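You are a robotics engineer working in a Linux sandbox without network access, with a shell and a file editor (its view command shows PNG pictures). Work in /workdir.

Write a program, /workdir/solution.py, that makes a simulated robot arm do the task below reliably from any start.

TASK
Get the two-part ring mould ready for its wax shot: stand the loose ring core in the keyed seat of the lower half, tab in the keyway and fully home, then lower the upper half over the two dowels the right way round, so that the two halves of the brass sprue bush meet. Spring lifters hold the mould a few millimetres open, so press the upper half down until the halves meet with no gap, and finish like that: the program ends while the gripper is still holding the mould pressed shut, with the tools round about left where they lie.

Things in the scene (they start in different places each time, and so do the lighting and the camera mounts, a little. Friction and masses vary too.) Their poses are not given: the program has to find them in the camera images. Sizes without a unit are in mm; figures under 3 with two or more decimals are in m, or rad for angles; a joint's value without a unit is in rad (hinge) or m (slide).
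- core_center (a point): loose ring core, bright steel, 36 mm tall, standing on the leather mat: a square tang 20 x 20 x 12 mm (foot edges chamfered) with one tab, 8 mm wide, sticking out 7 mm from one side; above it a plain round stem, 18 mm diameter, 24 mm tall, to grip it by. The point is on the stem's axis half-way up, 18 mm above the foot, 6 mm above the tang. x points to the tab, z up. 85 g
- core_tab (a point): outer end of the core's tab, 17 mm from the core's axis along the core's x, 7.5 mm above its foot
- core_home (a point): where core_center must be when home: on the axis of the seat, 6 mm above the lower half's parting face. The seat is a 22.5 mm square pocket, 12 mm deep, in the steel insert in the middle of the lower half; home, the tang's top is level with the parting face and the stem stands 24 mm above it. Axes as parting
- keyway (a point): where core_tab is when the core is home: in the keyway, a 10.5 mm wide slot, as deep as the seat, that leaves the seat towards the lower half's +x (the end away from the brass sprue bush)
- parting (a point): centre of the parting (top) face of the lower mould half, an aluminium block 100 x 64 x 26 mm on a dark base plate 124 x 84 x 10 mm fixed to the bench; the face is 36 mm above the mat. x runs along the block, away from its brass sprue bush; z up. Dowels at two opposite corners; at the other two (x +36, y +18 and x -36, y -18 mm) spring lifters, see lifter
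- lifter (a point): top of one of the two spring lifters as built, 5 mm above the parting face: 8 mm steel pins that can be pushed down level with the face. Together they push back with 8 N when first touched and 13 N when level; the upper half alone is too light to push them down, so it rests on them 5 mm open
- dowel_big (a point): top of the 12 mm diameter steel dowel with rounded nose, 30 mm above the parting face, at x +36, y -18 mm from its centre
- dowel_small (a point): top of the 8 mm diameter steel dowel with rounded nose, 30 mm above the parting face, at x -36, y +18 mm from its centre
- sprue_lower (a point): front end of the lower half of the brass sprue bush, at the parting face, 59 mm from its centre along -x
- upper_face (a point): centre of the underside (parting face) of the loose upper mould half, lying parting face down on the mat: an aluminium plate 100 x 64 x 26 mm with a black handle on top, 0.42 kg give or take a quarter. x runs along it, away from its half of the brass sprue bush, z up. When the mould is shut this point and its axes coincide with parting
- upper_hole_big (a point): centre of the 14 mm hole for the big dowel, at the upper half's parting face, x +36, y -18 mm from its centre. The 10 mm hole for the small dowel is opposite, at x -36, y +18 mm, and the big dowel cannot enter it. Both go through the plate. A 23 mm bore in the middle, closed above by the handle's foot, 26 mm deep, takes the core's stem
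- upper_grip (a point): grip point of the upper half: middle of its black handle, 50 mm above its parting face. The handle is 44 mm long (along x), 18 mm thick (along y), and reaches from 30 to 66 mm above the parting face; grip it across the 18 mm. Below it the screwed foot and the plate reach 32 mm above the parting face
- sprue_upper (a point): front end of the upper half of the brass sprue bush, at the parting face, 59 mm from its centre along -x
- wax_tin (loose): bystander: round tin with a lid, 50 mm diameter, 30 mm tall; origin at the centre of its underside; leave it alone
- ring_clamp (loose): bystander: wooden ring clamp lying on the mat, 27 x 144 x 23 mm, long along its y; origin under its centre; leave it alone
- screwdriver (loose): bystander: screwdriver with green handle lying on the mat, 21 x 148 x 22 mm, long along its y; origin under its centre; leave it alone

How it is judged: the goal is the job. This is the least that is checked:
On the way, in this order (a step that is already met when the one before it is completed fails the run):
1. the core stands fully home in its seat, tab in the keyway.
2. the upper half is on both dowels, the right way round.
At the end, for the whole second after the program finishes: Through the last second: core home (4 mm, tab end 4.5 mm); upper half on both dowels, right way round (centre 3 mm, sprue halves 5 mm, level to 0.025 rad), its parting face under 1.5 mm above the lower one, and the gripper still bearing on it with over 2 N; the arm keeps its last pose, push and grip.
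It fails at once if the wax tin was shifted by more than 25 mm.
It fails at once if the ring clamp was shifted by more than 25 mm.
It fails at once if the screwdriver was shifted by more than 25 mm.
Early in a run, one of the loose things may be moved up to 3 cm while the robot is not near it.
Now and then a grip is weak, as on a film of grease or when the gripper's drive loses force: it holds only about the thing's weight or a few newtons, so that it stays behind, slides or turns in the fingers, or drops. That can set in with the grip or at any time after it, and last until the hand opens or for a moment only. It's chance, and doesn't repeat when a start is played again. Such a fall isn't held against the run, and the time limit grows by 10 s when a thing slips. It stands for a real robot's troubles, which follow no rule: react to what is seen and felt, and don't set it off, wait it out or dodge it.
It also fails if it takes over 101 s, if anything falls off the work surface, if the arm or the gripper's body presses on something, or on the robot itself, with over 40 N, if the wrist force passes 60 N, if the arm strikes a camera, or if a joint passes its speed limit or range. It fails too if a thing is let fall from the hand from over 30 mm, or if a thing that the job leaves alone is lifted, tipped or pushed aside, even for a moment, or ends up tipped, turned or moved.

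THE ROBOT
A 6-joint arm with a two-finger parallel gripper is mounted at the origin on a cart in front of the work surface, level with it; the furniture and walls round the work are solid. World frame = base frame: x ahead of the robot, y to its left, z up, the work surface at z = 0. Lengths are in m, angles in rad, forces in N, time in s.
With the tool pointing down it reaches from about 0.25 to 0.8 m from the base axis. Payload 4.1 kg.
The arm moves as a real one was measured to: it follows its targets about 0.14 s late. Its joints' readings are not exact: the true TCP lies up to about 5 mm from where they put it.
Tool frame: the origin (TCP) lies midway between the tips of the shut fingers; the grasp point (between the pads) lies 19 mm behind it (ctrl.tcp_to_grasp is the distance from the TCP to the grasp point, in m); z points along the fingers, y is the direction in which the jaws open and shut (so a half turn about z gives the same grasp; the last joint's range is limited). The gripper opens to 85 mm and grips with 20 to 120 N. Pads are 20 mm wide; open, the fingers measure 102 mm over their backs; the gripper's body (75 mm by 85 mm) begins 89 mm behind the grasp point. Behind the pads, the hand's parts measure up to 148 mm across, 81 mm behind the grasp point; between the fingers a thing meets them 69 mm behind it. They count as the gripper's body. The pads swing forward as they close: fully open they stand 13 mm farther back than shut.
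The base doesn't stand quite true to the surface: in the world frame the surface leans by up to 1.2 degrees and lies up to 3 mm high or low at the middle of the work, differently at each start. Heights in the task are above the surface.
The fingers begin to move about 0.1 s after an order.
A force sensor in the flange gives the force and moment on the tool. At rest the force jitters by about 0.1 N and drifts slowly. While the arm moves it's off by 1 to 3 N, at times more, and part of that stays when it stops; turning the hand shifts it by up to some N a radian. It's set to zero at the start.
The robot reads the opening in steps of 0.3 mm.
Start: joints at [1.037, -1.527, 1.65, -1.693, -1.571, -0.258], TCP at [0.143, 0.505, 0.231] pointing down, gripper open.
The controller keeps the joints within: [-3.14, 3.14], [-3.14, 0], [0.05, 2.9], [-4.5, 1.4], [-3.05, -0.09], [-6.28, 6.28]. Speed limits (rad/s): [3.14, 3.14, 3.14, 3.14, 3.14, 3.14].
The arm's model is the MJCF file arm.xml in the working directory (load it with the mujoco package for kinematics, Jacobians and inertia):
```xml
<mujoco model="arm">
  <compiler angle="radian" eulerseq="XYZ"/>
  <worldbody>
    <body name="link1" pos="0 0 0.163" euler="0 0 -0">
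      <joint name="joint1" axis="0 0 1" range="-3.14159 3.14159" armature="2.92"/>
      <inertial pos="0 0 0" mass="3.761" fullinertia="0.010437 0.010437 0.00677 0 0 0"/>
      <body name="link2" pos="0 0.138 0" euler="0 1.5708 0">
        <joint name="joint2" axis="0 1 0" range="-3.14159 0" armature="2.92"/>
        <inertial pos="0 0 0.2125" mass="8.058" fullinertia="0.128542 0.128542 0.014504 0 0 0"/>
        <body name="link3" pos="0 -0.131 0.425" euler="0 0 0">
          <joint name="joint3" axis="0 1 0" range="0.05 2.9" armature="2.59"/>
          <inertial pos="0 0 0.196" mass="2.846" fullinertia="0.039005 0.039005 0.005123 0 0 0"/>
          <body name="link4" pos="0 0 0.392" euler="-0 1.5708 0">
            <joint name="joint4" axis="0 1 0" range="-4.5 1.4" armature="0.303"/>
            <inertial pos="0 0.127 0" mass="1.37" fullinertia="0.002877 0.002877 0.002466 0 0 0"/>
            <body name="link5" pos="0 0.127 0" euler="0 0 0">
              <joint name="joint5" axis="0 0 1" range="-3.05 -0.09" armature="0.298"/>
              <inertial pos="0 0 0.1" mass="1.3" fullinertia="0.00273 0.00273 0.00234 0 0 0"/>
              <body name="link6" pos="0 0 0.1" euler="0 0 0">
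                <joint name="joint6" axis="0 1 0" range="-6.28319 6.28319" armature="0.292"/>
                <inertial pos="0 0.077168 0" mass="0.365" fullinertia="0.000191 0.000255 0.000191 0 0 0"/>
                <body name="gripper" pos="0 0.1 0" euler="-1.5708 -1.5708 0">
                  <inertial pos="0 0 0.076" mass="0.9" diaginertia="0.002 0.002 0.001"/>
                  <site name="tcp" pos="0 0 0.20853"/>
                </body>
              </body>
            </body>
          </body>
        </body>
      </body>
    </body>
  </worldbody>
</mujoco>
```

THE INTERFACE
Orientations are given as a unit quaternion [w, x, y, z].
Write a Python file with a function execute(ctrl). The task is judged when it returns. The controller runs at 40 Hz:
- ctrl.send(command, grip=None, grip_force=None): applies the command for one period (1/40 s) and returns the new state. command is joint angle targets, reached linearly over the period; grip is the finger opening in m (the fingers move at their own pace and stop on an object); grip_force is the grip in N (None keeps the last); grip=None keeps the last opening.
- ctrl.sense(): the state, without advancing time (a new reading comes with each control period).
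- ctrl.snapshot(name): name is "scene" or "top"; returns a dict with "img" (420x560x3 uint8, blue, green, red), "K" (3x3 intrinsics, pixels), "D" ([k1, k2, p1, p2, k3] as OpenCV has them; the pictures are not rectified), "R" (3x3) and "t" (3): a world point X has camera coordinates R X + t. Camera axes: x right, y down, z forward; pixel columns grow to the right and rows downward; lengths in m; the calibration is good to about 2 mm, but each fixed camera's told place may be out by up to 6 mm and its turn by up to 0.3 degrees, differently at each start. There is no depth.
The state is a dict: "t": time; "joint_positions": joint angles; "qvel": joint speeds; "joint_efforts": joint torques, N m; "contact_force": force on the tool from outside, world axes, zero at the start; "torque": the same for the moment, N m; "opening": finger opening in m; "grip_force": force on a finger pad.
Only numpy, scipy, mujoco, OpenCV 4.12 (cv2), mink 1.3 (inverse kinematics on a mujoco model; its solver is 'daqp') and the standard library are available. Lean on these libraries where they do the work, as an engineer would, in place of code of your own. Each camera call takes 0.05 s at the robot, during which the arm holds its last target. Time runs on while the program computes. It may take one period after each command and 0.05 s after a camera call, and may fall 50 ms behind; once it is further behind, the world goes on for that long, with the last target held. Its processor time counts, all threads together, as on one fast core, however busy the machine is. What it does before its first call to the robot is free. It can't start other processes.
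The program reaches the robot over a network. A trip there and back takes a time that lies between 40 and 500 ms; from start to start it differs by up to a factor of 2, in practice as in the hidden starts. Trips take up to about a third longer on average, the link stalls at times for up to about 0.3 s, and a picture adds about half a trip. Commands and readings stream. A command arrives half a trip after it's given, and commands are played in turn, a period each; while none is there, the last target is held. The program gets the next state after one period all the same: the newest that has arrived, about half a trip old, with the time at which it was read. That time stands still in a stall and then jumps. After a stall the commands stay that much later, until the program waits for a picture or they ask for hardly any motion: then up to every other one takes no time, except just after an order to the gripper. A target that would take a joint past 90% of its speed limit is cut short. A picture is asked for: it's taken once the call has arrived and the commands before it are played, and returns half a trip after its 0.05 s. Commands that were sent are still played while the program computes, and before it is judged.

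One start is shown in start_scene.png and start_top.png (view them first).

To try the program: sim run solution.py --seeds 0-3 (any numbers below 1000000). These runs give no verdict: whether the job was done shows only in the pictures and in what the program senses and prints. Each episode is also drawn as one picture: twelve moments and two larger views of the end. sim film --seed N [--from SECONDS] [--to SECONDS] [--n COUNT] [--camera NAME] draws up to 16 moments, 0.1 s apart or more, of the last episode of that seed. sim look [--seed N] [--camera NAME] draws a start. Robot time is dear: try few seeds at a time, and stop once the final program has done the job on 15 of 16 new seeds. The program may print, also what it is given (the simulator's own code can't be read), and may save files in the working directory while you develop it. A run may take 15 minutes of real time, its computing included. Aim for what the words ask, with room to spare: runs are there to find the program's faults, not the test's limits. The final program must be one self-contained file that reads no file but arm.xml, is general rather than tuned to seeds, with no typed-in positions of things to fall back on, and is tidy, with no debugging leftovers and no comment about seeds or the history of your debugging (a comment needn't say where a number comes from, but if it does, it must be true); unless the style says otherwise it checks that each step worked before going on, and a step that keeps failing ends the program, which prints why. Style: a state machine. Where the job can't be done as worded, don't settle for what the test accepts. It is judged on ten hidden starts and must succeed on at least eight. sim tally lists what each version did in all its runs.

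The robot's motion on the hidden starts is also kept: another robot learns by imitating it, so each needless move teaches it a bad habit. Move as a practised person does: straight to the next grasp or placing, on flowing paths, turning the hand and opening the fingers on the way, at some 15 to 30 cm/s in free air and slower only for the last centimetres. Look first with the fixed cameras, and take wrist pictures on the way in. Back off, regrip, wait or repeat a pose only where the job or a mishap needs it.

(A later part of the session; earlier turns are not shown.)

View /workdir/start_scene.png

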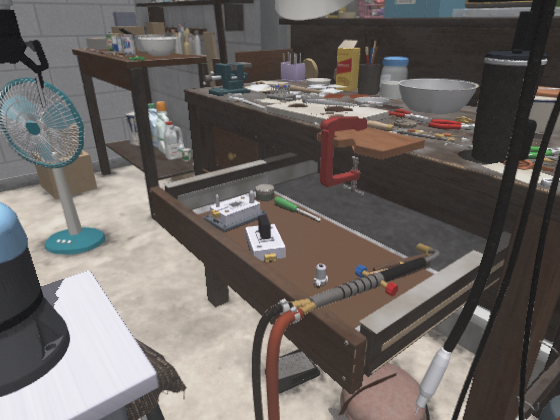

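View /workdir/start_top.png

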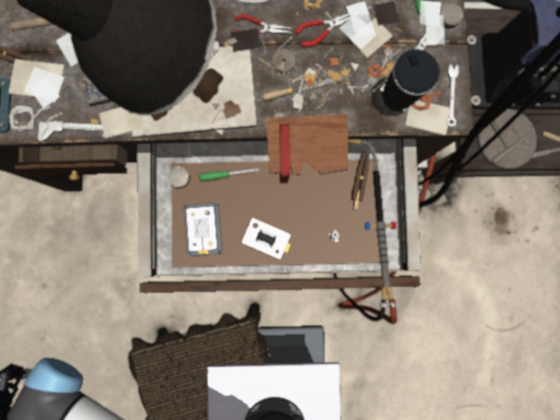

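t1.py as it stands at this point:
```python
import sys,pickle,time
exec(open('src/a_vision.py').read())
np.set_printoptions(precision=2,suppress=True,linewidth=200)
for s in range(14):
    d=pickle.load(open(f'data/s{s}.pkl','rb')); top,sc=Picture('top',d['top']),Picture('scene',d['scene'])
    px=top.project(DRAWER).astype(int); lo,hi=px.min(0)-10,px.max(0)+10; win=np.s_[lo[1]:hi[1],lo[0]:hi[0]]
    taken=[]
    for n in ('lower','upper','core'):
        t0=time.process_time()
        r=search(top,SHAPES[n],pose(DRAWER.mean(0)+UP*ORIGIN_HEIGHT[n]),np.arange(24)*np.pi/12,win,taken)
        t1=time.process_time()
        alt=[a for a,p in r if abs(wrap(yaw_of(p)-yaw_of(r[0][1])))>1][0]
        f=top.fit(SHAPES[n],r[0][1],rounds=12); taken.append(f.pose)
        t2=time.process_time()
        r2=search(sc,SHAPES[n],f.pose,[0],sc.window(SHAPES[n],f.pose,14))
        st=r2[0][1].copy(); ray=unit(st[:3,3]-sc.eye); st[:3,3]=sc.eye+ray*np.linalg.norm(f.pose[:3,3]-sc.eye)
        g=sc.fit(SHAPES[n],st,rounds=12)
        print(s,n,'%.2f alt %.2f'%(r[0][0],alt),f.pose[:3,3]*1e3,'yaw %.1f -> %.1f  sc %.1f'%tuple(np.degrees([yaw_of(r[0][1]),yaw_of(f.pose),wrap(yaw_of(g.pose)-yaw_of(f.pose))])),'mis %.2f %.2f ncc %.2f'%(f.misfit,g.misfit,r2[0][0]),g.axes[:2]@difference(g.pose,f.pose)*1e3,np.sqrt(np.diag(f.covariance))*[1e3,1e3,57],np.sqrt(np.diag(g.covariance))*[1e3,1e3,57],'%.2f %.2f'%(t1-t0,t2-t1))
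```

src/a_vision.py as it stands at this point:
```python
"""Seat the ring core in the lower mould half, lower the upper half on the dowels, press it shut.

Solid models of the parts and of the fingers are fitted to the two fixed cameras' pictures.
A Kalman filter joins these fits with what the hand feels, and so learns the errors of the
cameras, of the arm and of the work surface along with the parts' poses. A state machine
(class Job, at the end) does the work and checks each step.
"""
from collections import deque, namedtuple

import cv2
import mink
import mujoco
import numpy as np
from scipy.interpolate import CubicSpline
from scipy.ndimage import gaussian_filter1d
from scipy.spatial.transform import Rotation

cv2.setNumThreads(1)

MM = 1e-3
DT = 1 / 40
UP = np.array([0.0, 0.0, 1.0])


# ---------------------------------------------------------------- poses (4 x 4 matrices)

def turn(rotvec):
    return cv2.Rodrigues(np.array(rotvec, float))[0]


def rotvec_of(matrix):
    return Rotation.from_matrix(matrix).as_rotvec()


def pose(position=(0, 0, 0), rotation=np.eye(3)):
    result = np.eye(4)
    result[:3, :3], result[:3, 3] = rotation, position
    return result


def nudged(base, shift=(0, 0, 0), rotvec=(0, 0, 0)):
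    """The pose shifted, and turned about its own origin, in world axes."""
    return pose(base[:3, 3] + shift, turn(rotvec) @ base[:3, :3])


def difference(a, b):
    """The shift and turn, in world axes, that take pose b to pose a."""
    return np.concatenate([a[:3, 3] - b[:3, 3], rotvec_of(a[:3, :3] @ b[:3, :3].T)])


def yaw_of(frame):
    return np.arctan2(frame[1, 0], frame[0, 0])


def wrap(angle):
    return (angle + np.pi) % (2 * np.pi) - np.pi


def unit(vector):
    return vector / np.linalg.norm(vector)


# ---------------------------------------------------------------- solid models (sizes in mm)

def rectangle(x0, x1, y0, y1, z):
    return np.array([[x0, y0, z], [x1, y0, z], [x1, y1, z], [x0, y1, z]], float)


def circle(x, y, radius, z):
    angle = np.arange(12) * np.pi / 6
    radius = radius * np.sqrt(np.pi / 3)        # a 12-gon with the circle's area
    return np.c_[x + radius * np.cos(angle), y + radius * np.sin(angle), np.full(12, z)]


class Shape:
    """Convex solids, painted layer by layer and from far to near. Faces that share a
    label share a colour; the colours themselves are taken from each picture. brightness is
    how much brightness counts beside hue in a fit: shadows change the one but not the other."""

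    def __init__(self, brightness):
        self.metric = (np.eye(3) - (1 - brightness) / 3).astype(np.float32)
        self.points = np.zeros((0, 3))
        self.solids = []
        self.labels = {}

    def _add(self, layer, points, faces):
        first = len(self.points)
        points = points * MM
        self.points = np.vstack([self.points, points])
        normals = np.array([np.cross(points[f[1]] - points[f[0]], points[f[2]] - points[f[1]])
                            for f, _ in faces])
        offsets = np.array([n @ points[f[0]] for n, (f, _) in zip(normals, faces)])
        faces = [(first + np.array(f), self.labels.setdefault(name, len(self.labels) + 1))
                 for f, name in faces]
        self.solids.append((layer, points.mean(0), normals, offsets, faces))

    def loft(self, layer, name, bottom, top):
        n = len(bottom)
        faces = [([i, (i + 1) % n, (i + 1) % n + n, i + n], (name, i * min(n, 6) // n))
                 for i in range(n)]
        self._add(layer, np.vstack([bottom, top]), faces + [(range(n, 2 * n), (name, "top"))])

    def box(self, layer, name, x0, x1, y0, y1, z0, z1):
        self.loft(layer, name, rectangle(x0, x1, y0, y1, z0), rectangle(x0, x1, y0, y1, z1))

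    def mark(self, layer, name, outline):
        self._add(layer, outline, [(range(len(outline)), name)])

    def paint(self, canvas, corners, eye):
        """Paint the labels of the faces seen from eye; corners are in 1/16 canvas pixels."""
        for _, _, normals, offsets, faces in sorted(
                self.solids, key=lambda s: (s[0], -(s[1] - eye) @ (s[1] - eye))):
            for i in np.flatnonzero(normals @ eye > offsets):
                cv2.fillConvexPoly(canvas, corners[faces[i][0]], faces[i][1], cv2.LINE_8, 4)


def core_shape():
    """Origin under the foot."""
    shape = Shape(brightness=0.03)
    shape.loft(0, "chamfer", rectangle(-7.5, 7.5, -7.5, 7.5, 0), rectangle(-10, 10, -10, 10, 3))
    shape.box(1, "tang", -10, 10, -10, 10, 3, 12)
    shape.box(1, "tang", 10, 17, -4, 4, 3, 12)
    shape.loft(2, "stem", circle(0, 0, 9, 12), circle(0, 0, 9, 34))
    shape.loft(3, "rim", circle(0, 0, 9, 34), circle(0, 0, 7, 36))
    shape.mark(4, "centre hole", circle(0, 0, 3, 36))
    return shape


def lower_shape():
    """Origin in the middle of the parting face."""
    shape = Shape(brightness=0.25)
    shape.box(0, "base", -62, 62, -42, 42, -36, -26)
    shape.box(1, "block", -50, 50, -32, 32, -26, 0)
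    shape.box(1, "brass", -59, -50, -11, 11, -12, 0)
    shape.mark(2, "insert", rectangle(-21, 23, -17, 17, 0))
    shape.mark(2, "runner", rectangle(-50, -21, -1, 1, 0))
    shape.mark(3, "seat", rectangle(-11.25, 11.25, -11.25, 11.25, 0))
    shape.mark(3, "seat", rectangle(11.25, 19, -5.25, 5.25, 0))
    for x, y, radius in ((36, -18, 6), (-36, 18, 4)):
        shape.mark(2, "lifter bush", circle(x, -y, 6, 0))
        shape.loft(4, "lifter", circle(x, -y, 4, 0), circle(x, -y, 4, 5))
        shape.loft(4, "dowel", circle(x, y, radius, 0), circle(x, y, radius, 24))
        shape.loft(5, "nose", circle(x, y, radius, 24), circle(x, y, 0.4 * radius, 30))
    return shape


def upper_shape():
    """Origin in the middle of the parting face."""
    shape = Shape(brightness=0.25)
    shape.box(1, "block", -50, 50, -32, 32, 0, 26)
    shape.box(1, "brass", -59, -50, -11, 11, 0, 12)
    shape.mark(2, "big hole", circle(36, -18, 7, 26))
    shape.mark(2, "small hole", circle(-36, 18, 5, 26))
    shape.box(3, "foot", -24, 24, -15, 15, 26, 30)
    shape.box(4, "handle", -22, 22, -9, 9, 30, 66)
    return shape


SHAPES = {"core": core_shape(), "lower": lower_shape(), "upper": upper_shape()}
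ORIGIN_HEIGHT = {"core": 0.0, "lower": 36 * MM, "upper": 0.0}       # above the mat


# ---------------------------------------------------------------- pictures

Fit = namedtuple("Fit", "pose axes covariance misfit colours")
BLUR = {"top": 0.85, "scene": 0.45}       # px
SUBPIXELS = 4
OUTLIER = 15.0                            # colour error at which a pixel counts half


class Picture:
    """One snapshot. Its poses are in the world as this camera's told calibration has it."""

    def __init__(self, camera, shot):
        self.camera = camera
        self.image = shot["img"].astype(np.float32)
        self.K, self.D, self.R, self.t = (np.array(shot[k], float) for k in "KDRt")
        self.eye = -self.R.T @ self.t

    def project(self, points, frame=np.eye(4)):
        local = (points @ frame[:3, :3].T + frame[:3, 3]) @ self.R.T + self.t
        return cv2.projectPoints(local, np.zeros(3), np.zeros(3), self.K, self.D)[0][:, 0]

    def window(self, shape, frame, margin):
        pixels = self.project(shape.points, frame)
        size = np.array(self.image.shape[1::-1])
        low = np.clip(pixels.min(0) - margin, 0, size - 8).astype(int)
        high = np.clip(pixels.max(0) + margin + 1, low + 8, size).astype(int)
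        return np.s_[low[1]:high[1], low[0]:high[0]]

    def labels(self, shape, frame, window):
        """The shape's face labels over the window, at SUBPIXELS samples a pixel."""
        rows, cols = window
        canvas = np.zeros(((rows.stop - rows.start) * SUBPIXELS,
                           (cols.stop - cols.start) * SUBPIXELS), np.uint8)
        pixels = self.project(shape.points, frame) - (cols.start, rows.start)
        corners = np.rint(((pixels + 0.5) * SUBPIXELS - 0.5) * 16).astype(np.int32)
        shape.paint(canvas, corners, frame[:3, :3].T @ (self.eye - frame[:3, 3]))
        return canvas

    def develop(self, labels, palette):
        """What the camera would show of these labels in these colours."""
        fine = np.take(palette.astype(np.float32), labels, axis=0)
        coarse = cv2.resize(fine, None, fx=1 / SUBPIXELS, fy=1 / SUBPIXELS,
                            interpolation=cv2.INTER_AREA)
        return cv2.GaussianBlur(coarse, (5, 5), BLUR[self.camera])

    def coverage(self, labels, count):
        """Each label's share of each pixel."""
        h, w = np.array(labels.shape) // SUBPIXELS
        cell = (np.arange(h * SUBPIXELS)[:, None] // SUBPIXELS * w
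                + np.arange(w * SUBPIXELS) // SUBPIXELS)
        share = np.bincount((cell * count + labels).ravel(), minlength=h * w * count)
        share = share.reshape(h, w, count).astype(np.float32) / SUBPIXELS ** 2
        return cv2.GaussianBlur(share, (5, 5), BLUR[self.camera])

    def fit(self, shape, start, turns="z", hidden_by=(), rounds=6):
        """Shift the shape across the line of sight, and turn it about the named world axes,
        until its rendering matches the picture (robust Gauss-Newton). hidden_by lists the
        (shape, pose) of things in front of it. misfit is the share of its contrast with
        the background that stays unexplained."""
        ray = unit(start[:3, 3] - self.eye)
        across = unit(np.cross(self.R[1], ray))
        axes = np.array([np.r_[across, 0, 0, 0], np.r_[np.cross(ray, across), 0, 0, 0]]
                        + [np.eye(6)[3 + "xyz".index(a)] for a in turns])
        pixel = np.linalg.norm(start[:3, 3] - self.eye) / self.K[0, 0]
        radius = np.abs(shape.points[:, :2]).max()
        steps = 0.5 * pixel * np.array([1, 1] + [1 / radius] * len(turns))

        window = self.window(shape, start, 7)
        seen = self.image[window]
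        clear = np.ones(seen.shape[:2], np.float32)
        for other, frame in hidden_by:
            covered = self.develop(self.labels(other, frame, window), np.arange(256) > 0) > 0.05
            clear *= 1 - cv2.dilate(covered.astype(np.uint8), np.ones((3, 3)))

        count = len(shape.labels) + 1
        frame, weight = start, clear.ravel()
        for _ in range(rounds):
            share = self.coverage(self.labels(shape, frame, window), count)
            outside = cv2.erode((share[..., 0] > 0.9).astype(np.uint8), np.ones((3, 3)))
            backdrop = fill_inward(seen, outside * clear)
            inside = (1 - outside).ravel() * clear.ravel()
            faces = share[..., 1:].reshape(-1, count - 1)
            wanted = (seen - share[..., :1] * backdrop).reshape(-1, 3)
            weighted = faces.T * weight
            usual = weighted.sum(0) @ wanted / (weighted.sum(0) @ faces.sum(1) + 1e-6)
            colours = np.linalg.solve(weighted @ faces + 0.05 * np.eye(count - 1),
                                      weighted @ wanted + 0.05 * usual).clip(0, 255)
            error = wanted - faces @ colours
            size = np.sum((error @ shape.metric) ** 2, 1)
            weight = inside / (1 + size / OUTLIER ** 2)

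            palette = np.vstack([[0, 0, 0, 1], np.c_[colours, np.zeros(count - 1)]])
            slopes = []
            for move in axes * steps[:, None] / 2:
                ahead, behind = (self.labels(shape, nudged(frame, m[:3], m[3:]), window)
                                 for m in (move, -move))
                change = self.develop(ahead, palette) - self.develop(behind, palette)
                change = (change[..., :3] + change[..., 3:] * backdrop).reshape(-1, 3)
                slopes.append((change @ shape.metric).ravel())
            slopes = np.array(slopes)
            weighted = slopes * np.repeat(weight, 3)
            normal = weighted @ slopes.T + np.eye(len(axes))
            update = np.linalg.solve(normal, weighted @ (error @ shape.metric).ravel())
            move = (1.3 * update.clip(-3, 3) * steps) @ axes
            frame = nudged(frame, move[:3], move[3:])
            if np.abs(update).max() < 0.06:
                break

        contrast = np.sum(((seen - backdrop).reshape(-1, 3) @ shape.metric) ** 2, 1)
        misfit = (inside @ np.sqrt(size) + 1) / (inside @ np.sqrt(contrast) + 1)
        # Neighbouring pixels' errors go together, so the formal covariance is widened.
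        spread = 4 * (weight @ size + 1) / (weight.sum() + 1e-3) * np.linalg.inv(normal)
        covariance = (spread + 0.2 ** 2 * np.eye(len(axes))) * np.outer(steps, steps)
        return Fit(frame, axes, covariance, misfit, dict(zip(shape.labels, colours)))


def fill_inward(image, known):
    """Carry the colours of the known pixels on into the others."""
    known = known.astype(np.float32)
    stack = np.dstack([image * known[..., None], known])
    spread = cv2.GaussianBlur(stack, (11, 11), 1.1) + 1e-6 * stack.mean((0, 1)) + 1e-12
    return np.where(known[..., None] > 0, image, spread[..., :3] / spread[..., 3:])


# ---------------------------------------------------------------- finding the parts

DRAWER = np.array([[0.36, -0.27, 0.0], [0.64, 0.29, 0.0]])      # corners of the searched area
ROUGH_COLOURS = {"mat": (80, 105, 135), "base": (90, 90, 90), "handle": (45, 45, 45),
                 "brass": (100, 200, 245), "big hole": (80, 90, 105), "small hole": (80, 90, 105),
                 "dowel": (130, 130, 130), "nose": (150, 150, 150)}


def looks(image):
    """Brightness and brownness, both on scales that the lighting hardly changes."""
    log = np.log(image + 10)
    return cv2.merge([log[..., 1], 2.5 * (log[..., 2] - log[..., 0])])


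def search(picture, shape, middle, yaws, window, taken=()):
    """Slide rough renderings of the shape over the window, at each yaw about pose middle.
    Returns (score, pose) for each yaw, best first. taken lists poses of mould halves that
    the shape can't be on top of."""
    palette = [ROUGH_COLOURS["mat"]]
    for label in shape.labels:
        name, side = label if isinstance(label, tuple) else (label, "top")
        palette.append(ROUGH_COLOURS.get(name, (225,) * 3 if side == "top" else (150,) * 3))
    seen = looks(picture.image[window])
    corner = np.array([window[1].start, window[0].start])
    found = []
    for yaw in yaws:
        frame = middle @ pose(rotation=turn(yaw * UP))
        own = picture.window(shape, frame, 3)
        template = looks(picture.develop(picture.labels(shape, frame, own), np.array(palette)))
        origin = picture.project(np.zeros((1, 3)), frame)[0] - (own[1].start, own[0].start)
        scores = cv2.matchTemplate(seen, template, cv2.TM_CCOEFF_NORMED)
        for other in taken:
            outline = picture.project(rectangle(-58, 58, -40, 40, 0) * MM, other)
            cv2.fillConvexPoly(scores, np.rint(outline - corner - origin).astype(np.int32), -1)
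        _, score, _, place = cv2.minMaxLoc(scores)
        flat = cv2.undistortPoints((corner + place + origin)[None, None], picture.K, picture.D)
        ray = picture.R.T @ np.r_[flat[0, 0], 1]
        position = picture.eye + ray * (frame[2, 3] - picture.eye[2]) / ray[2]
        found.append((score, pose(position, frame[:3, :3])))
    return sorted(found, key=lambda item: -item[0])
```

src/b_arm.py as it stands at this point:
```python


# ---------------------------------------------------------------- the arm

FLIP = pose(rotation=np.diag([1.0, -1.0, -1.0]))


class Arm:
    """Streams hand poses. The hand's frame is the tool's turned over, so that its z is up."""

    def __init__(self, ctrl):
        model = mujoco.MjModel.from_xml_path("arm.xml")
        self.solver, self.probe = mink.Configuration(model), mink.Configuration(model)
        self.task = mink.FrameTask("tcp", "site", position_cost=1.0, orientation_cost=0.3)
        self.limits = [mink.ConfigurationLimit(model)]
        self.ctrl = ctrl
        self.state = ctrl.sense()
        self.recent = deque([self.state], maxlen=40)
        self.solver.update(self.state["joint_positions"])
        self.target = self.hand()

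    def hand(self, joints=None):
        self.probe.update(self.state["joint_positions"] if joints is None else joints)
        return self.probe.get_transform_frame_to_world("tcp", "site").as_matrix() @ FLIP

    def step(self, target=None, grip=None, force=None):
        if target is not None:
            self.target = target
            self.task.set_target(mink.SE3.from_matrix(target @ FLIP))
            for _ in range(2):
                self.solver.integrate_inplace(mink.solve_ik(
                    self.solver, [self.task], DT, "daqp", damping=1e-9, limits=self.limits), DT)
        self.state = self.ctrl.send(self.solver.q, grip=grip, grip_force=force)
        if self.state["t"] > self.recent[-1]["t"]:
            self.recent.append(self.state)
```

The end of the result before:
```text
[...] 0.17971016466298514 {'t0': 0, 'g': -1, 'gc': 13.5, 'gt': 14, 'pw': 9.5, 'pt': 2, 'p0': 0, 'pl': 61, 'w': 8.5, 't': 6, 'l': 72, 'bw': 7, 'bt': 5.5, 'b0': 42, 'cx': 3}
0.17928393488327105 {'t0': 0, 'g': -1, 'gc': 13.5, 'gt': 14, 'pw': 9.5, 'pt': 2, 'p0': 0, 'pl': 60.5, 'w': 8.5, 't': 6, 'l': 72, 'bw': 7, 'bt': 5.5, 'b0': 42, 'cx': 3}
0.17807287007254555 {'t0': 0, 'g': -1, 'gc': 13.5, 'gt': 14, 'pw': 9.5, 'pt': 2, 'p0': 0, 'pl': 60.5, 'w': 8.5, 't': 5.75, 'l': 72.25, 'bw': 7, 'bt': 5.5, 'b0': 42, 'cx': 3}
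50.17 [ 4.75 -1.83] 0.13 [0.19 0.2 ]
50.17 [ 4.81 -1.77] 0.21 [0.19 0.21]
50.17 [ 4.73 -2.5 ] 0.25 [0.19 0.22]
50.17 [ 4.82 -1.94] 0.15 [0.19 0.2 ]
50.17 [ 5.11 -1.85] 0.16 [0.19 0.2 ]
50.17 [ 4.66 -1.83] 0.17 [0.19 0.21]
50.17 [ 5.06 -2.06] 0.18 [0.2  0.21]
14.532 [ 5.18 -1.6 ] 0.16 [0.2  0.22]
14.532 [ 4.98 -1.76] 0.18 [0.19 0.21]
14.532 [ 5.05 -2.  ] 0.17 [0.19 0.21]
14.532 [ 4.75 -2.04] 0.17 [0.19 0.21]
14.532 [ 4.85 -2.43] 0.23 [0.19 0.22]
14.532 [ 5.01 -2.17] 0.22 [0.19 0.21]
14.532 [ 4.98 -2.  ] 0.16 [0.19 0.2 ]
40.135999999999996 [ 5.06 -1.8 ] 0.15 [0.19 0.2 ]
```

```bash
cd /workdir; python - <<'E'
s=open('src/a_vision.py').read()
s=s.replace('from scipy.interpolate import CubicSpline\n','')
s=s.replace('''    def paint(self''','''    def include(self, other, frame):
        points = (other.points @ frame[:3, :3].T + frame[:3, 3]) / MM
        names = [None, *other.labels]
        for layer, _, _, _, faces in other.solids:
            used = np.concatenate([corners for corners, _ in faces])
            self._add(layer, points[used.min():used.max() + 1],
                      [(corners - used.min(), names[label]) for corners, label in faces])

    def paint(self''')
s=s.replace('''SHAPES = {''','''def finger_shape(opening, eye):
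    """Both fingers in the hand's frame, layered as they are seen from eye."""
    shape = Shape(brightness=0.5)
    half = opening / MM / 2
    back = 56.9 - np.sqrt(57.1 ** 2 - (half - 4.9) ** 2)        # they swing back as they open
    for side in (-1, 1):
        y = half - 0.5
        near = side * eye[1] / MM > y
        for i, (name, x, thick, z0, z1) in enumerate(
                (("pad", 9.5, 2, 0, 61), ("finger", 8.5, 6, 0, 72), ("bracket", 7, 5.5, 42, 72))):
            shape.box(6 + i if near else 1.9 - 0.1 * i, name, -x, x,
                      *sorted((side * y, side * (y + thick))), back + z0, back + z1)
            y += thick
    return shape


SHAPES = {''')
s=s.replace('''"nose": (150, 150, 150)}''','''"nose": (150, 150, 150), "pad": (45, 45, 45),
                 "finger": (165, 165, 165), "bracket": (40, 40, 40)}''')
a=s.index('def search(')
s=s[:a]+'''def search(picture, shape, middle, yaws, window, taken=(), backdrop=None):
    """Slide rough renderings of the shape over the window, at each yaw from pose middle and
    at its height. Returns (score, pose) for each yaw, best first. taken lists the poses of
    mould halves to leave out. The renderings stand on the mat or on the backdrop image."""
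    palette = [(0, 0, 0, 1)]
    for label in shape.labels:
        name, side = label if isinstance(label, tuple) else (label, "top")
        palette.append(ROUGH_COLOURS.get(name, (225 if side == "top" else 150,) * 3) + (0,))
    seen = looks(picture.image[window])
    corner = np.array([window[1].start, window[0].start])
    found = []
    for yaw in yaws:
        frame = nudged(middle, rotvec=yaw * UP)
        own = picture.window(shape, frame, 3)
        drawn = picture.develop(picture.labels(shape, frame, own), np.array(palette))
        behind = np.float32(ROUGH_COLOURS["mat"]) if backdrop is None else backdrop[own]
        scores = cv2.matchTemplate(seen, looks(drawn[..., :3] + drawn[..., 3:] * behind),
                                   cv2.TM_CCOEFF_NORMED)
        origin = picture.project(np.zeros((1, 3)), frame)[0] - (own[1].start, own[0].start)
        for other in taken:
            outline = picture.project(rectangle(-58, 58, -40, 40, 0) * MM, other)
            cv2.fillConvexPoly(scores, np.rint(outline - corner - origin).astype(np.int32), -1)
        _, score, _, place = cv2.minMaxLoc(scores)
        flat = cv2.undistortPoints((corner + place + origin)[None, None], picture.K, picture.D)
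        ray = picture.R.T @ np.r_[flat[0, 0], 1]
        position = picture.eye + ray * (frame[2, 3] - picture.eye[2]) / ray[2]
        found.append((score, pose(position, frame[:3, :3])))
    return sorted(found, key=lambda item: -item[0])
'''
s=s.replace('''    def window(self, shape''','''    def as_far_as(self, frame, other):
        """The pose moved along its line of sight to the other pose's distance."""
        reach = np.linalg.norm(other[:3, 3] - self.eye)
        return pose(self.eye + reach * unit(frame[:3, 3] - self.eye), frame[:3, :3])

    def window(self, shape''')
s=s.replace('''DRAWER = np.array([[0.36, -0.27, 0.0], [0.64, 0.29, 0.0]])      # corners of the searched area
''','''DRAWER = Shape(brightness=0)                                    # the area that is searched
DRAWER.mark(0, "mat", rectangle(360, 640, -270, 290, 0))
''')
open('src/a_vision.py','w').write(s)
E
cat > src/b_arm.py <<'E'


# ---------------------------------------------------------------- the arm

FLIP = pose(rotation=np.diag([1.0, -1.0, -1.0]))
FAST, MODERATE, SLOW = 0.28, 0.16, 0.07         # m/s
TURN_RATE = 1.7                                 # rad/s
BLEND = 0.09 / DT                               # periods over which corners are rounded


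class Arm:
    """Streams hand poses. The hand's frame is the tool's turned over, so that its z is up."""

    def __init__(self, ctrl):
        model = mujoco.MjModel.from_xml_path("arm.xml")
        self.kinematics = mink.Configuration(model)
        self.task = mink.FrameTask("tcp", "site", position_cost=1.0, orientation_cost=0.3)
        self.limits = [mink.ConfigurationLimit(model)]
        self.ctrl = ctrl
        self.state = ctrl.sense()
        self.recent = deque([self.state], maxlen=4)
        self.fresh = True
        self.command = np.array(self.joints)
        self.target = self.hand(self.command)

    @property
    def joints(self):
        return self.state["joint_positions"]

    def hand(self, joints):
        self.kinematics.update(joints)
        return self.kinematics.get_transform_frame_to_world("tcp", "site").as_matrix() @ FLIP

    def solve(self, target, rounds=2, guess=None):
        self.kinematics.update(self.command if guess is None else guess)
        self.task.set_target(mink.SE3.from_matrix(target @ FLIP))
        for _ in range(rounds):
            self.kinematics.integrate_inplace(mink.solve_ik(
                self.kinematics, [self.task], DT, "daqp", damping=1e-9, limits=self.limits), DT)
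        return self.kinematics.q

    def solve_far(self, target):
        """Joint angles for a distant target, starting with the base and wrist turned to it."""
        swing = wrap(np.arctan2(*target[1::-1, 3]) - np.arctan2(*self.target[1::-1, 3]))
        guess = self.command + [swing, 0, 0, 0, 0, swing + yaw_of(self.target) - yaw_of(target)]
        guess[5] = wrap(guess[5])
        return self.solve(target, 5, guess)

    def wrench(self):
        """Force and moment at the flange, averaged over the last few readings."""
        return np.mean([np.r_[s["contact_force"], s["torque"]] for s in self.recent], 0)

    def step(self, target=None, grip=None, force=None):
        if target is not None:
            self.target, self.command = target, self.solve(target)
        self._take(self.ctrl.send(self.command, grip=grip, grip_force=force))

    def _take(self, state):
        self.fresh = state["t"] > self.state["t"]
        self.state = state
        if self.fresh:
            self.recent.append(state)

    def picture(self, camera, settle=0):
        """A picture after settle periods, with a reading of the joints at rest to go with it."""
        for _ in range(settle):
            self.step()
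        picture = Picture(camera, self.ctrl.snapshot(camera))
        self._take(self.ctrl.sense())
        for _ in range(20):
            if np.abs(self.state["qvel"]).max() < 0.02:
                break
            self.step()
        return picture

    def glide(self, legs, stop=None, grip=None):
        """One flowing move through the legs, each a (pose, speed). The fingers are sent to
        grip half-way. If stop() comes true the hand brakes and the result is False."""
        knots, times = [], [0.0]
        for frame, speed in [(self.target, None), *legs]:
            yaw = yaw_of(frame)
            knot = np.r_[frame[:3, 3], rotvec_of(frame[:3, :3] @ turn(-yaw * UP)), yaw]
            if knots:
                spin = wrap(yaw - knots[-1][6])
                wrist = self.command[5] - (knots[-1][6] + spin - knots[0][6])
                if abs(wrist) > 5.6:
                    spin += 2 * np.pi * np.sign(wrist)
                knot[6] = knots[-1][6] + spin
                change = knot - knots[-1]
                times.append(times[-1] + max(np.linalg.norm(change[:3]) / speed, 1e-3,
                                             abs(spin) / TURN_RATE,
                                             2 * np.linalg.norm(change[3:6]) / TURN_RATE))
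            knots.append(knot)
        clock = np.arange(-2 * BLEND * DT, times[-1] + (2 * BLEND + 2) * DT, DT)
        path = gaussian_filter1d([np.interp(clock, times, c) for c in np.transpose(knots)],
                                 BLEND, axis=1, mode="nearest", truncate=2)
        now, pace, stopped = clock[0], 1.0, False
        while now < clock[-1] and pace > 0:
            now += pace * DT
            knot = np.array([np.interp(now, clock, c) for c in path])
            self.step(pose(knot[:3], turn(knot[3:6]) @ turn(knot[6] * UP)),
                      grip if 0 <= now - times[-1] / 2 < DT else None)
            stopped = stopped or bool(stop and stop())
            pace -= stopped / 6
        return not stopped


# ---------------------------------------------------------------- what is known

class Belief:
    """Extended Kalman filter over the calibration errors and the parts' poses."""

    SPREAD = {"top": [3 * MM] * 3 + [0.0025] * 3,           # shift and turn of each camera
              "scene": [3 * MM] * 3 + [0.0025] * 3,
              "surface": [2 * MM, 0.01, 0.01],              # height and lean
              "joints": [0.002] * 6,                        # offsets of the readings
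              "tool": [1 * MM] * 3,
              "lower": [0] * 3, "upper": [0] * 3, "core": [0] * 3,      # x, y, yaw
              "held": [0] * 6}                              # shift and turn from self.grasp

    def __init__(self, arm):
        self.arm = arm
        ends = np.cumsum([len(s) for s in self.SPREAD.values()])
        self.at = {name: slice(end - len(s), end)
                   for (name, s), end in zip(self.SPREAD.items(), ends)}
        self.x = np.zeros(ends[-1])
        self.P = np.diag(np.concatenate(list(self.SPREAD.values())) ** 2)
        self.grasp = np.eye(4)

    def surface(self):
        height, roll, pitch = self.x[self.at["surface"]]
        middle = DRAWER.points.mean(0)
        return pose(middle + height * UP, turn([roll, pitch, 0])) @ pose(-middle)

    def part(self, name):
        x, y, yaw = self.x[self.at[name]]
        return self.surface() @ pose((x, y, ORIGIN_HEIGHT[name]), turn(yaw * UP))

    def hand(self, joints=None):
        joints = self.arm.joints if joints is None else joints
        return pose(self.x[self.at["tool"]]) @ self.arm.hand(joints + self.x[self.at["joints"]])

    def in_hand(self):
        return nudged(self.grasp, *self.x[self.at["held"]].reshape(2, 3))

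    def held(self):
        return self.hand() @ self.in_hand()

    def as_seen(self, picture, frame):
        """Where a true pose appears to be, by the picture's told calibration."""
        shift, rotvec = self.x[self.at[picture.camera]].reshape(2, 3)
        return pose(picture.eye + shift, turn(rotvec)) @ pose(-picture.eye) @ frame

    def order(self, hand):
        """The target that puts the hand at a true pose."""
        joints = self.arm.solve_far(hand)
        return nudged(hand, *difference(self.arm.hand(joints), self.hand(joints)).reshape(2, 3))

    def reset(self, name, value, spread):
        at = self.at[name]
        self.x[at] = value
        self.P[at, :] = self.P[:, at] = 0
        self.loosen(name, np.diag(spread))

    def loosen(self, name, moves):
        """Allow for independent unknown moves, one to a row."""
        moves = np.array(moves)
        self.P[self.at[name], self.at[name]] += moves.T @ moves

    def learn(self, error, covariance, gate=np.inf):
        """Take in that error() is zero, unless it is more than gate deviations off."""
        residual = np.atleast_1d(error())
        slope = np.zeros((len(residual), len(self.x)))
        for i in range(len(self.x)):
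            self.x[i] += 1e-5
            slope[:, i] = (error() - residual) / 1e-5
            self.x[i] -= 1e-5
        information = np.linalg.inv(slope @ self.P @ slope.T + covariance)
        if residual @ information @ residual > gate ** 2:
            return False
        gain = self.P @ slope.T @ information
        keep = np.eye(len(self.x)) - gain @ slope
        self.x -= gain @ residual
        self.P = keep @ self.P @ keep.T + gain @ covariance @ gain.T
        return True

    def see(self, picture, fit, thing, gate=np.inf, doubt=1.0):
        """Take in a fit of the thing whose true pose thing() gives."""
        return self.learn(lambda: fit.axes @ difference(self.as_seen(picture, thing()), fit.pose),
                          doubt ** 2 * fit.covariance, gate)

    def feel(self, error, spread, gate=np.inf):
        return self.learn(error, np.diag(np.square(spread)), gate)

    def relocate(self, name, picture, fit):
        """Forget where the part was and put it where the fit has it."""
        self.reset(name, [*fit.pose[:2, 3], yaw_of(fit.pose)], [0.1, 0.1, 0.5])
        self.see(picture, fit, lambda: self.part(name), doubt=1.3)
E
cat > src/c_job.py <<'E'


# ---------------------------------------------------------------- the job

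OPEN = 46 * MM
GRIP_FORCE = {"core": 40, "upper": 70}
GRIP_HEIGHT = {"core": 18 * MM, "upper": 31 * MM}       # fingertips above the part's origin
TALL = {"core": 36 * MM, "upper": 66 * MM}
SAFE_HEIGHT = 82 * MM               # above the mat; clears the handle and the dowels
SEAT_DEPTH, DOWEL_HEIGHT, LIFTER_HEIGHT = 12 * MM, 30 * MM, 5 * MM
SEAT_FORCE, PRESS_FORCE = 12.0, 28.0
FURNITURE = np.array([[0.575, -0.035], [0.48, -0.225]])     # bench-pin clamp, torch knob
ALL_ROUND = np.arange(24) * np.pi / 12
TRIES = 4


class Failed(Exception):
    pass


def raised(frame, height):
    return frame @ pose(height * UP)


class Job:
    """The state machine. Each state is a method that returns the next one, or None when done."""

    def __init__(self, ctrl):
        self.arm = Arm(ctrl)
        self.belief = Belief(self.arm)
        self.name = "core"          # the part that is being worked on
        self.backdrop = None        # the scene camera's view with the arm out of it
        self.tare = np.zeros(6)
        self.mishaps = Counter()

    def run(self):
        state = self.survey
        try:
            while state:
                state = state()
            print("The core is home and the mould is held pressed shut.")
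        except Failed as reason:
            print(f"Giving up in state {state.__name__}: {reason}")

    def mishap(self, what, recovery):
        what = f"{self.name}: {what}"
        print(f"{self.arm.state['t']:.1f} s, {what}")
        self.mishaps[what] += 1
        if self.mishaps[what] >= TRIES:
            raise Failed(f"{what} ({TRIES} times)")
        return recovery

    # ---- looking

    def find_from_above(self, top, name, others):
        """Search the drawer for a part. Returns the best fit, or None if it's a poor one."""
        shape = SHAPES[name]
        middle = pose(DRAWER.points.mean(0) + ORIGIN_HEIGHT[name] * UP)
        taken = [self.belief.as_seen(top, self.belief.part(other)) for other in others]
        found = search(top, shape, middle, ALL_ROUND, top.window(DRAWER, np.eye(4), 10), taken)
        best = top.fit(shape, found[0][1], rounds=10)
        ways = 4 if name == "core" else 2
        fits = [best] + [top.fit(shape, nudged(best.pose, rotvec=2 * np.pi * i / ways * UP))
                         for i in range(1, ways)]
        best = min(fits, key=lambda fit: fit.misfit)
        return best if best.misfit < 0.25 else None

    def in_front(self, picture, name):
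        """The mould half, if any, that stands between the camera and the other half."""
        if name == "core":
            return []
        other = "upper" if name == "lower" else "lower"
        near, far = (self.belief.as_seen(picture, self.belief.part(n)) for n in (other, name))
        closer = np.linalg.norm(near[:3, 3] - picture.eye) < np.linalg.norm(far[:3, 3] - picture.eye)
        return [(SHAPES[other], near)] if closer else []

    def fingers(self, picture):
        hand = self.belief.as_seen(picture, self.belief.hand())
        eye = hand[:3, :3].T @ (picture.eye - hand[:3, 3])
        return finger_shape(self.arm.state["opening"], eye), hand

    def see_hand(self, scene, with_core=False):
        shape, expected = self.fingers(scene)
        starts = [expected]
        if with_core:
            shape.include(SHAPES["core"], self.belief.in_hand())
        else:
            found = search(scene, shape, expected, [0], scene.window(shape, expected, 14),
                           backdrop=self.backdrop)
            starts.append(scene.as_far_as(found[0][1], expected))
        fit = min((scene.fit(shape, start, turns="") for start in starts), key=lambda f: f.misfit)
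        return fit.misfit < 0.45 and self.belief.see(scene, fit, self.belief.hand, 4.5, doubt=1.6)

    def see_again(self, picture, name):
        """Check that a loose part is where it was; if it isn't, find it nearby."""
        belief, shape = self.belief, SHAPES[name]
        expected = belief.as_seen(picture, belief.part(name))
        hidden_by = self.in_front(picture, name) + [self.fingers(picture)]
        stayed = picture.fit(shape, expected, hidden_by=hidden_by)
        found = search(picture, shape, expected, np.linspace(-0.6, 0.6, 7),
                       picture.window(shape, expected, 28))
        moved = picture.fit(shape, found[0][1], hidden_by=hidden_by, rounds=10)
        if stayed.misfit < min(0.35, 1.2 * moved.misfit) and belief.see(
                picture, stayed, lambda: belief.part(name), gate=4, doubt=2):
            return True
        fit = min(stayed, moved, key=lambda f: f.misfit)
        if fit.misfit > 0.3:
            return False
        belief.relocate(name, picture, fit)
        return True

    def see_held_upper(self, scene):
        belief, shape = self.belief, SHAPES["upper"]
        expected = belief.as_seen(scene, belief.held())
        hidden_by = [self.fingers(scene)]
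        fit = scene.fit(shape, expected, "xyz", hidden_by)
        return belief.see(scene, fit, belief.held, gate=5, doubt=2)

    # ---- feeling

    def empty_handed(self):
        return self.arm.state["opening"] < 7 * MM

    def seating(self):
        """The held part's position in the lower half's frame."""
        return (np.linalg.inv(self.belief.part("lower")) @ self.belief.held())[:3, 3]

    def load(self):
        return self.arm.wrench() - self.tare

    def feel_down(self, clear, floor, force):
        """Lower the held part, giving way to sideways forces, until it stands still against
        force (True) or sinks below floor (False). clear(height) is how far down the way is
        known to be free. Beyond that the target leads the hand by no more than the arm's
        give allows, so the push stays bounded however late the readings are."""
        arm = self.arm
        normal = self.belief.surface()[:3, 2]
        heights, speed = deque(maxlen=10), 0.0
        for _ in range(int(12 / DT)):
            height, load = self.seating()[2], self.load()
            lead = (arm.hand(arm.joints) - arm.target)[2, 3]
            if height < floor or self.empty_handed():
                break
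            if arm.fresh:
                heights.append(height)
            if load[2] > force and len(heights) == heights.maxlen and np.ptp(heights) < 0.4 * MM:
                return True
            room = max(height - clear(height) if load[2] < 6 else 0, 0.8 * MM + force / 13e3) - lead
            speed = np.clip(room / 0.08, -0.005, min(speed + 0.3 * DT, 0.05))
            side = np.r_[load[:2], 0]
            give = side * max(0, 1 - 1.2 / (np.linalg.norm(side) + 1e-9)) * 0.25 * MM * arm.fresh
            arm.step(nudged(arm.target, (give.clip(-0.004, 0.004) - speed * normal) * DT))
        return False

    # ---- planning

    def pick_pose(self):
        """The true hand pose for gripping the part."""
        belief = self.belief
        part = belief.part(self.name)
        spin = wrap(yaw_of(belief.part("lower")) - yaw_of(part))
        now = yaw_of(self.arm.target)
        if self.name == "upper":
            yaws = yaw_of(part) + np.array([0, np.pi])
        else:
            # The jaws centre the core roughly along the scene camera's line of sight,
            # where that camera is blind, without hiding the core from it.
            sight = np.arctan2(*(part[:3, 3] - self.scene_eye)[1::-1])
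            yaws = sight + np.add.outer([-np.pi / 2, np.pi / 2], [-0.6, 0.6]).ravel()

        def crowding(frame, yaw):
            knuckles = frame[:2, 3] + np.outer([-0.06, 0.06], [-np.sin(yaw), np.cos(yaw)])
            return max(0, 0.045 - np.linalg.norm(knuckles[:, None] - FURNITURE, axis=2).min())

        yaw = min(yaws, key=lambda a: abs(wrap(a - now))
                  + 150 * (crowding(part, a) + crowding(belief.part("lower"), a + spin)))
        return part @ pose(GRIP_HEIGHT[self.name] * UP, turn((yaw - yaw_of(part)) * UP))

    def over_mould(self, height):
        """The target that holds the part square over the lower half, this far above its face."""
        return self.belief.order(raised(self.belief.part("lower"), height)
                                 @ np.linalg.inv(self.belief.in_hand()))

    def lifted(self, height):
        """The present target, raised until the fingertips are this far above the mat."""
        belief = self.belief
        now = (np.linalg.inv(belief.surface()) @ belief.hand(self.arm.command))[2, 3]
        return nudged(self.arm.target, belief.surface()[:3, 2] * max(height - now, 0))

    # ---- states

    def survey(self):
        """Find the three parts in both cameras."""
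        belief = self.belief
        top, scene = self.arm.picture("top"), self.arm.picture("scene")
        self.backdrop, self.scene_eye = scene.image, scene.eye
        names = ["lower", "upper", "core"]
        for i, name in enumerate(names):
            fit = self.find_from_above(top, name, names[:i])
            if fit is None:
                return self.mishap(f"the {name} part is not in view", self.survey)
            belief.relocate(name, top, fit)
        for name in sorted(names, key=lambda n: np.linalg.norm(belief.part(n)[:3, 3] - scene.eye)):
            shape, start = SHAPES[name], belief.as_seen(scene, belief.part(name))
            found = search(scene, shape, start, [0], scene.window(shape, start, 14))
            fit = min((scene.fit(shape, s, "z" if name == "core" else "xyz",
                                 self.in_front(scene, name), rounds=8)
                       for s in (start, scene.as_far_as(found[0][1], start))),
                      key=lambda f: f.misfit)
            if fit.misfit < 0.35:
                belief.see(scene, fit, lambda: belief.part(name), gate=5, doubt=1.3)
        return self.reach

    def reach(self):
        """Bring the open hand just above the part, and look at both."""
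        arm, belief = self.arm, self.belief
        pick = belief.order(self.pick_pose())
        mat = raised(pick, -GRIP_HEIGHT[self.name])
        legs = [(self.lifted(SAFE_HEIGHT + 5 * MM), MODERATE)]
        if arm.target[1, 3] > DRAWER.points[:, 1].max():
            # From outside, come in high over the drawer's rim and the mould halves.
            entry = raised(mat, SAFE_HEIGHT + 30 * MM)
            entry[:2, 3] += 0.06 * unit((arm.target - mat)[:2, 3])
            legs.append((entry, FAST))
        else:
            legs.append((raised(mat, SAFE_HEIGHT + 5 * MM), FAST))
        arm.glide(legs + [(raised(mat, max(TALL[self.name] + 12 * MM, 62 * MM)), MODERATE)],
                  grip=OPEN)
        scene = arm.picture("scene", settle=5)
        if not self.see_hand(scene):
            return self.mishap("the fingers can't be made out", self.stand_clear)
        if not self.see_again(scene, self.name):
            return self.mishap("not where it was", self.stand_clear)
        return self.grip

    def grip(self):
        """Come down round the part, shut the fingers and work out how it sits in them."""
        arm, belief, name = self.arm, self.belief, self.name
        pick = belief.order(self.pick_pose())
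        self.tare = arm.wrench()
        above = raised(pick, TALL[name] - GRIP_HEIGHT[name] + 10 * MM)
        if not arm.glide([(above, MODERATE), (raised(pick, 12 * MM), MODERATE), (pick, SLOW)],
                         stop=lambda: self.load()[2] > 15):
            return self.mishap("the fingers met something", self.stand_clear)
        arm.step(grip=0.0, force=GRIP_FORCE[name])
        if name == "core":
            self.see_again(arm.picture("top"), "upper")
        for _ in range(int(1.5 / DT)):
            arm.step()
            if arm.state["grip_force"] > 0.8 * GRIP_FORCE[name] or self.empty_handed():
                break
        if self.empty_handed() or arm.state["opening"] > 20 * MM:
            return self.mishap("missed the grip", self.stand_clear)

        # The jaws have centred the part between them, and squared up the handle.
        across = belief.hand()[:2, 1]
        belief.loosen(name, [np.r_[across * 20 * MM, 0], [0.3 * MM, 0, 0], [0, 0.3 * MM, 0],
                             [0, 0, 0.015 if name == "core" else 0.1]])

        def local():
            return np.linalg.inv(belief.hand()) @ belief.part(name)

        belief.feel(lambda: local()[1, 3], [0.2 * MM])
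        if name == "upper":
            belief.feel(lambda: local()[1, 0], [0.002])
        else:
            scene = arm.picture("scene")
            start = belief.as_seen(scene, belief.part(name))
            fit = scene.fit(SHAPES[name], start, hidden_by=[self.fingers(scene)], rounds=10)
            belief.see(scene, fit, lambda: belief.part(name), gate=4, doubt=1.5)
        belief.grasp = local()
        belief.reset("held", 0, [0.1] * 6)
        belief.feel(lambda: difference(belief.in_hand(), local()), [0.2 * MM] * 3 + [0.002] * 3)
        return self.carry

    def carry(self):
        """Lift the part, turn it on the way, and stop just above where it goes in."""
        over = SAFE_HEIGHT - ORIGIN_HEIGHT["lower"]
        hover = 9 * MM if self.name == "core" else DOWEL_HEIGHT + 7 * MM
        legs = [(self.lifted(SAFE_HEIGHT + GRIP_HEIGHT[self.name]), 0.2),
                (self.over_mould(over), FAST), (self.over_mould(hover), 0.12)]
        if not self.arm.glide(legs, stop=self.empty_handed):
            return self.mishap("slipped from the fingers", self.stand_clear)
        return self.seat_core if self.name == "core" else self.thread_upper

    def seat_core(self):
        """Line the core up by eye and feel it down to the bottom of its seat."""
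        arm, belief = self.arm, self.belief
        self.see_hand(arm.picture("scene", settle=5), with_core=True)
        self.tare = arm.wrench()
        arm.glide([(self.over_mould(3 * MM), SLOW)])
        stands = self.feel_down(lambda height: 0.0, -SEAT_DEPTH - 4 * MM, SEAT_FORCE)
        if not stands or self.seating()[2] > -SEAT_DEPTH + 2.5 * MM:
            raise Failed("not home")
        belief.feel(lambda: self.seating() + SEAT_DEPTH * UP, [0.9 * MM, 0.9 * MM, 0.3 * MM])
        self.let_go()
        self.name = "upper"
        return self.reach

    def let_go(self):
        self.arm.step(nudged(self.arm.target, 1 * MM * UP), grip=36 * MM)
        for _ in range(int(1.5 / DT)):
            self.arm.step()
            if self.arm.state["opening"] > 20 * MM:
                return
        raise Failed("the fingers don't open")

    def thread_upper(self):
        arm = self.arm
        self.see_held_upper(arm.picture("scene", settle=5))
        self.tare = arm.wrench()
        arm.glide([(self.over_mould(DOWEL_HEIGHT + 2 * MM), SLOW)])
        stands = self.feel_down(
            lambda height: DOWEL_HEIGHT if height > DOWEL_HEIGHT - 8 * MM else LIFTER_HEIGHT - 3 * MM,
            -6 * MM, 22)
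        if not stands or self.seating()[2] > 2 * MM:
            raise Failed("not shut")
        return self.press

    def press(self):
        for _ in range(40):
            self.arm.step(nudged(self.arm.target, (self.load()[2] - PRESS_FORCE) * 0.08 * MM * DT * UP))
        self.see_held_upper(self.arm.picture("scene"))

    def stand_clear(self):
        raise Failed("todo")


def execute(ctrl):
    Job(ctrl).run()
E
sed -i 's/from collections import deque/from collections import Counter, deque/' src/a_vision.py
cat > src/z_debug.py <<'E'

# ======== development instrumentation (not part of solution.py)
import pickle, time, sys
def execute(ctrl):
    np.set_printoptions(precision=2,suppress=True,linewidth=200)
    job=Job(ctrl); arm=job.arm; B=job.belief; log=[]; shots=[]; cur=['']
    tag='%d'%(time.time_ns()%10**11); print('TAG',tag)
    def dump(): pickle.dump(dict(log=log,shots=shots),open(f'data/run_{tag}.pkl','wb'))
    st=arm.step
    def step(*a,**k):
        st(*a,**k); s=arm.state
        log.append((cur[0],s['t'],arm.target[:3,3].copy(),arm.hand(arm.joints)[:3,3],job.seating(),job.load(),s['opening'],s['grip_force']))
        if np.linalg.norm(s['contact_force'])>45: print('HIGH',log[-1])
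    arm.step=step
    pic=arm.picture
    def picture(c,*a,**k):
        p=pic(c,*a,**k); shots.append((cur[0],c,dict(img=p.image.astype(np.uint8),K=p.K,D=p.D,R=p.R,t=p.t),dict(arm.state),B.x.copy(),B.P.copy(),B.grasp.copy(),job.name)); return p
    arm.picture=picture
    see=B.see
    def see2(p,f,thing,*a,**k):
        e=f.axes@difference(f.pose,B.as_seen(p,thing())); e[:2]*=1e3; e[2:]*=57.3
        r=see(p,f,thing,*a,**k); print('   see',sys._getframe(1).f_code.co_name,p.camera,e,'mis %.2f'%f.misfit,'' if r else 'REJECTED'); return r
    B.see=see2
    fd=job.feel_down
    def fd2(*a,**k):
        n=len(log); r=fd(*a,**k); L=np.array([l[5] for l in log[n:]] or [np.zeros(6)])
        print('   FEEL',r,job.seating()*1e3,'load',job.load(),'maxside %.1f'%np.linalg.norm(L[:,:2],axis=1).max(),'%.1fs'%(len(L)/40)); return r
    job.feel_down=fd2
    state=job.survey
    try:
        while state:
            cur[0]=state.__name__; print('%.2f'%arm.state['t'],cur[0],job.name,'open %.1f gf %.0f'%(arm.state['opening']*1e3,arm.state['grip_force']))
            state=state(); dump()
        print('DONE',job.seating()*1e3,job.load())
    except Failed as e: print('FAILED',e)
    print('surface',B.x[B.at['surface']]*[1e3,57,57],'hand err',difference(B.hand(),arm.hand(arm.joints))*1e3)
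    dump()
E
cat > go.sh <<'E'
#!/bin/bash
cd /workdir; cat src/a_vision.py src/b_arm.py src/c_job.py > solution.py; cat solution.py src/z_debug.py > dev.py
sim run dev.py --seeds $1 > o.txt; cat o.txt >> all.txt
python - <<'P'
import re,os
for s,t in re.findall(r'seed (\d+):.*?TAG (\d+)',open('o.txt').read(),re.S):
    if os.path.exists(f'data/run_{t}.pkl'): os.rename(f'data/run_{t}.pkl',f'data/r{s}.pkl')
P
E
chmod +x go.sh; ./go.sh 0-1; cat o.txt
```

```text
seed 0: ran (25.97 s, 0.79 s of it while the program computed)
  peaks (forces smoothed over 0.04 s; joint_speed as a share of its limit): {'wrist_N': 44.99, 'joint_speed': 0.67}
  printed:
    TAG 53926534503
    0.00 survey core open 85.5 gf 0
       see relocate top [-0.04 -0.02  0.  ] mis 0.10 
       see relocate top [0. 0. 0.] mis 0.11 
       see relocate top [ 0.01 -0.01  0.  ] mis 0.09 
       see survey scene [-1.75 -4.52 -1.7 ] mis 0.10 
       see survey scene [-1.24 -3.13  1.72 -0.    0.38] mis 0.14 
       see survey scene [ 0.21  1.19  0.43 -0.5  -0.15] mis 0.13 
    0.47 reach core open 85.5 gf 0
       see see_hand scene [6.01 1.42] mis 0.17 
       see see_again scene [-0.11 -0.2  -1.39] mis 0.09 
    4.71 grip core open 46.0 gf 0
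       see see_again top [-0.04  0.09  0.08] mis 0.11 
       see grip scene [ 1.64 -1.4   0.87] mis 0.15 
    6.31 carry core open 14.5 gf 42
    8.86 seat_core core open 14.5 gf 41
       see see_hand scene [ 0.51 -0.11] mis 0.38 
       FEEL True [  0.58  -2.56 -14.18] load [-4.77 -3.11 15.36 -1.08  1.59 -0.03] maxside 10.9 4.0s
    13.97 reach upper open 21.8 gf 0
       see see_hand scene [-0.15 -1.21] mis 0.37 
       see see_again scene [ 0.08 -0.82  0.25] mis 0.28 
    15.97 grip upper open 46.0 gf 0
    17.33 carry upper open 15.2 gf 74
    18.98 thread_upper upper open 15.2 gf 69
       see see_held_upper scene [-0.51 -1.74 -0.35 -0.39 -0.46] mis 0.22 
       FEEL True [ 0.43 -0.7  -0.04] load [-5.93 -2.65 24.54 -0.93  2.1  -0.12] maxside 6.5 3.2s
    23.07 press upper open 15.2 gf 72
    HIGH ('press', 23.4, array([0.48, 0.16, 0.07]), array([0.48, 0.16, 0.07]), array([ 0., -0., -0.]), array([-15.85,  -2.92,  46.21,  -1.1 ,   4.98,  -0.14]), 0.015224, 75.42965406202711)
    HIGH ('press', 23.425, array([0.48, 0.16, 0.07]), array([0.48, 0.16, 0.07]), array([ 0., -0., -0.]), array([-15.97,  -2.93,  46.79,  -1.09,   5.05,  -0.14]), 0.015224, 75.43941022275249)
    HIGH ('press', 23.4417, array([0.48, 0.16, 0.07]), array([0.48, 0.16, 0.07]), array([ 0., -0., -0.]), array([-16.13,  -2.87,  47.03,  -1.09,   5.08,  -0.14]), 0.015224, 75.43094585300423)
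    HIGH ('press', 23.4667, array([0.48, 0.16, 0.07]), array([0.48, 0.16, 0.07]), array([ 0., -0., -0.]), array([-16.12,  -2.93,  47.1 ,  -1.09,   5.09,  -0.14]), 0.015224, 75.39460748259444)
       see see_held_upper scene [-0.73 -0.87  0.69  0.09 -0.73] mis 0.25 
    DONE [ 0.38 -0.3  -0.09] [-7.61 -1.88 31.12 -0.75  2.51 -0.12]
    surface [ 3.42  0.7  -0.29] hand err [ 1.3  -1.66 -0.71 -0.89 -0.45 -2.77]
seed 1: ran (25.02 s, 0.76 s of it while the program computed)
  peaks (forces smoothed over 0.04 s; joint_speed as a share of its limit): {'wrist_N': 42.04, 'joint_speed': 0.53}
  printed:
    TAG 53926273003
    0.00 survey core open 85.5 gf 0
       see relocate top [ 0.  0. -0.] mis 0.10 
       see relocate top [ 0.06  0.01 -0.  ] mis 0.09 
       see relocate top [-0.02  0.    0.  ] mis 0.14 
       see survey scene [10.54 -0.9  -0.3 ] mis 0.09 
       see survey scene [-1.16 -0.38  0.4   0.55 -0.23] mis 0.16 
       see survey scene [-0.98  0.22 -0.06  0.12 -0.36] mis 0.13 
    0.55 reach core open 85.5 gf 0
       see see_hand scene [1.54 1.61] mis 0.14 
       see see_again scene [-0.22 -0.13  0.04] mis 0.10 
    4.78 grip core open 46.0 gf 0
       see see_again top [-0.04  0.17  0.36] mis 0.09 
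       see grip scene [ 0.38 -0.04  0.53] mis 0.13 
    6.49 carry core open 14.5 gf 42
    8.37 seat_core core open 14.5 gf 41
       see see_hand scene [ 0.42 -0.7 ] mis 0.26 
       FEEL True [  0.36  -0.2  -12.64] load [-2.58  0.21 12.65  0.21  0.72  0.01] maxside 2.6 3.8s
    13.42 reach upper open 22.8 gf 0
       see see_hand scene [ 0.28 -0.2 ] mis 0.38 
       see see_again scene [-0.2  -0.06 -0.11] mis 0.30 
    15.23 grip upper open 46.0 gf 0
    16.61 carry upper open 15.2 gf 72
    18.12 thread_upper upper open 15.2 gf 69
       see see_held_upper scene [-0.06  0.03 -0.38  0.75  1.19] mis 0.33 
       FEEL True [ 0.63 -0.41  0.03] load [-5.68  0.42 27.69  0.56  1.84  0.05] maxside 5.7 3.2s
    22.24 press upper open 15.2 gf 72
       see see_held_upper scene [ 0.29  0.14 -0.7   0.26  0.17] mis 0.33 
    DONE [ 1.02 -0.56  0.05] [-1.78  1.01 30.01  0.65  0.84  0.06]
    surface [ 0.59 -0.03  0.65] hand err [ 0.09 -1.34 -0.15 -1.9  -0.16 -0.48]
seed 0 drawn, picture: /workdir/pics/film_18_0.png
seed 1 drawn, picture: /workdir/pics/film_18_1.png
2 run
```

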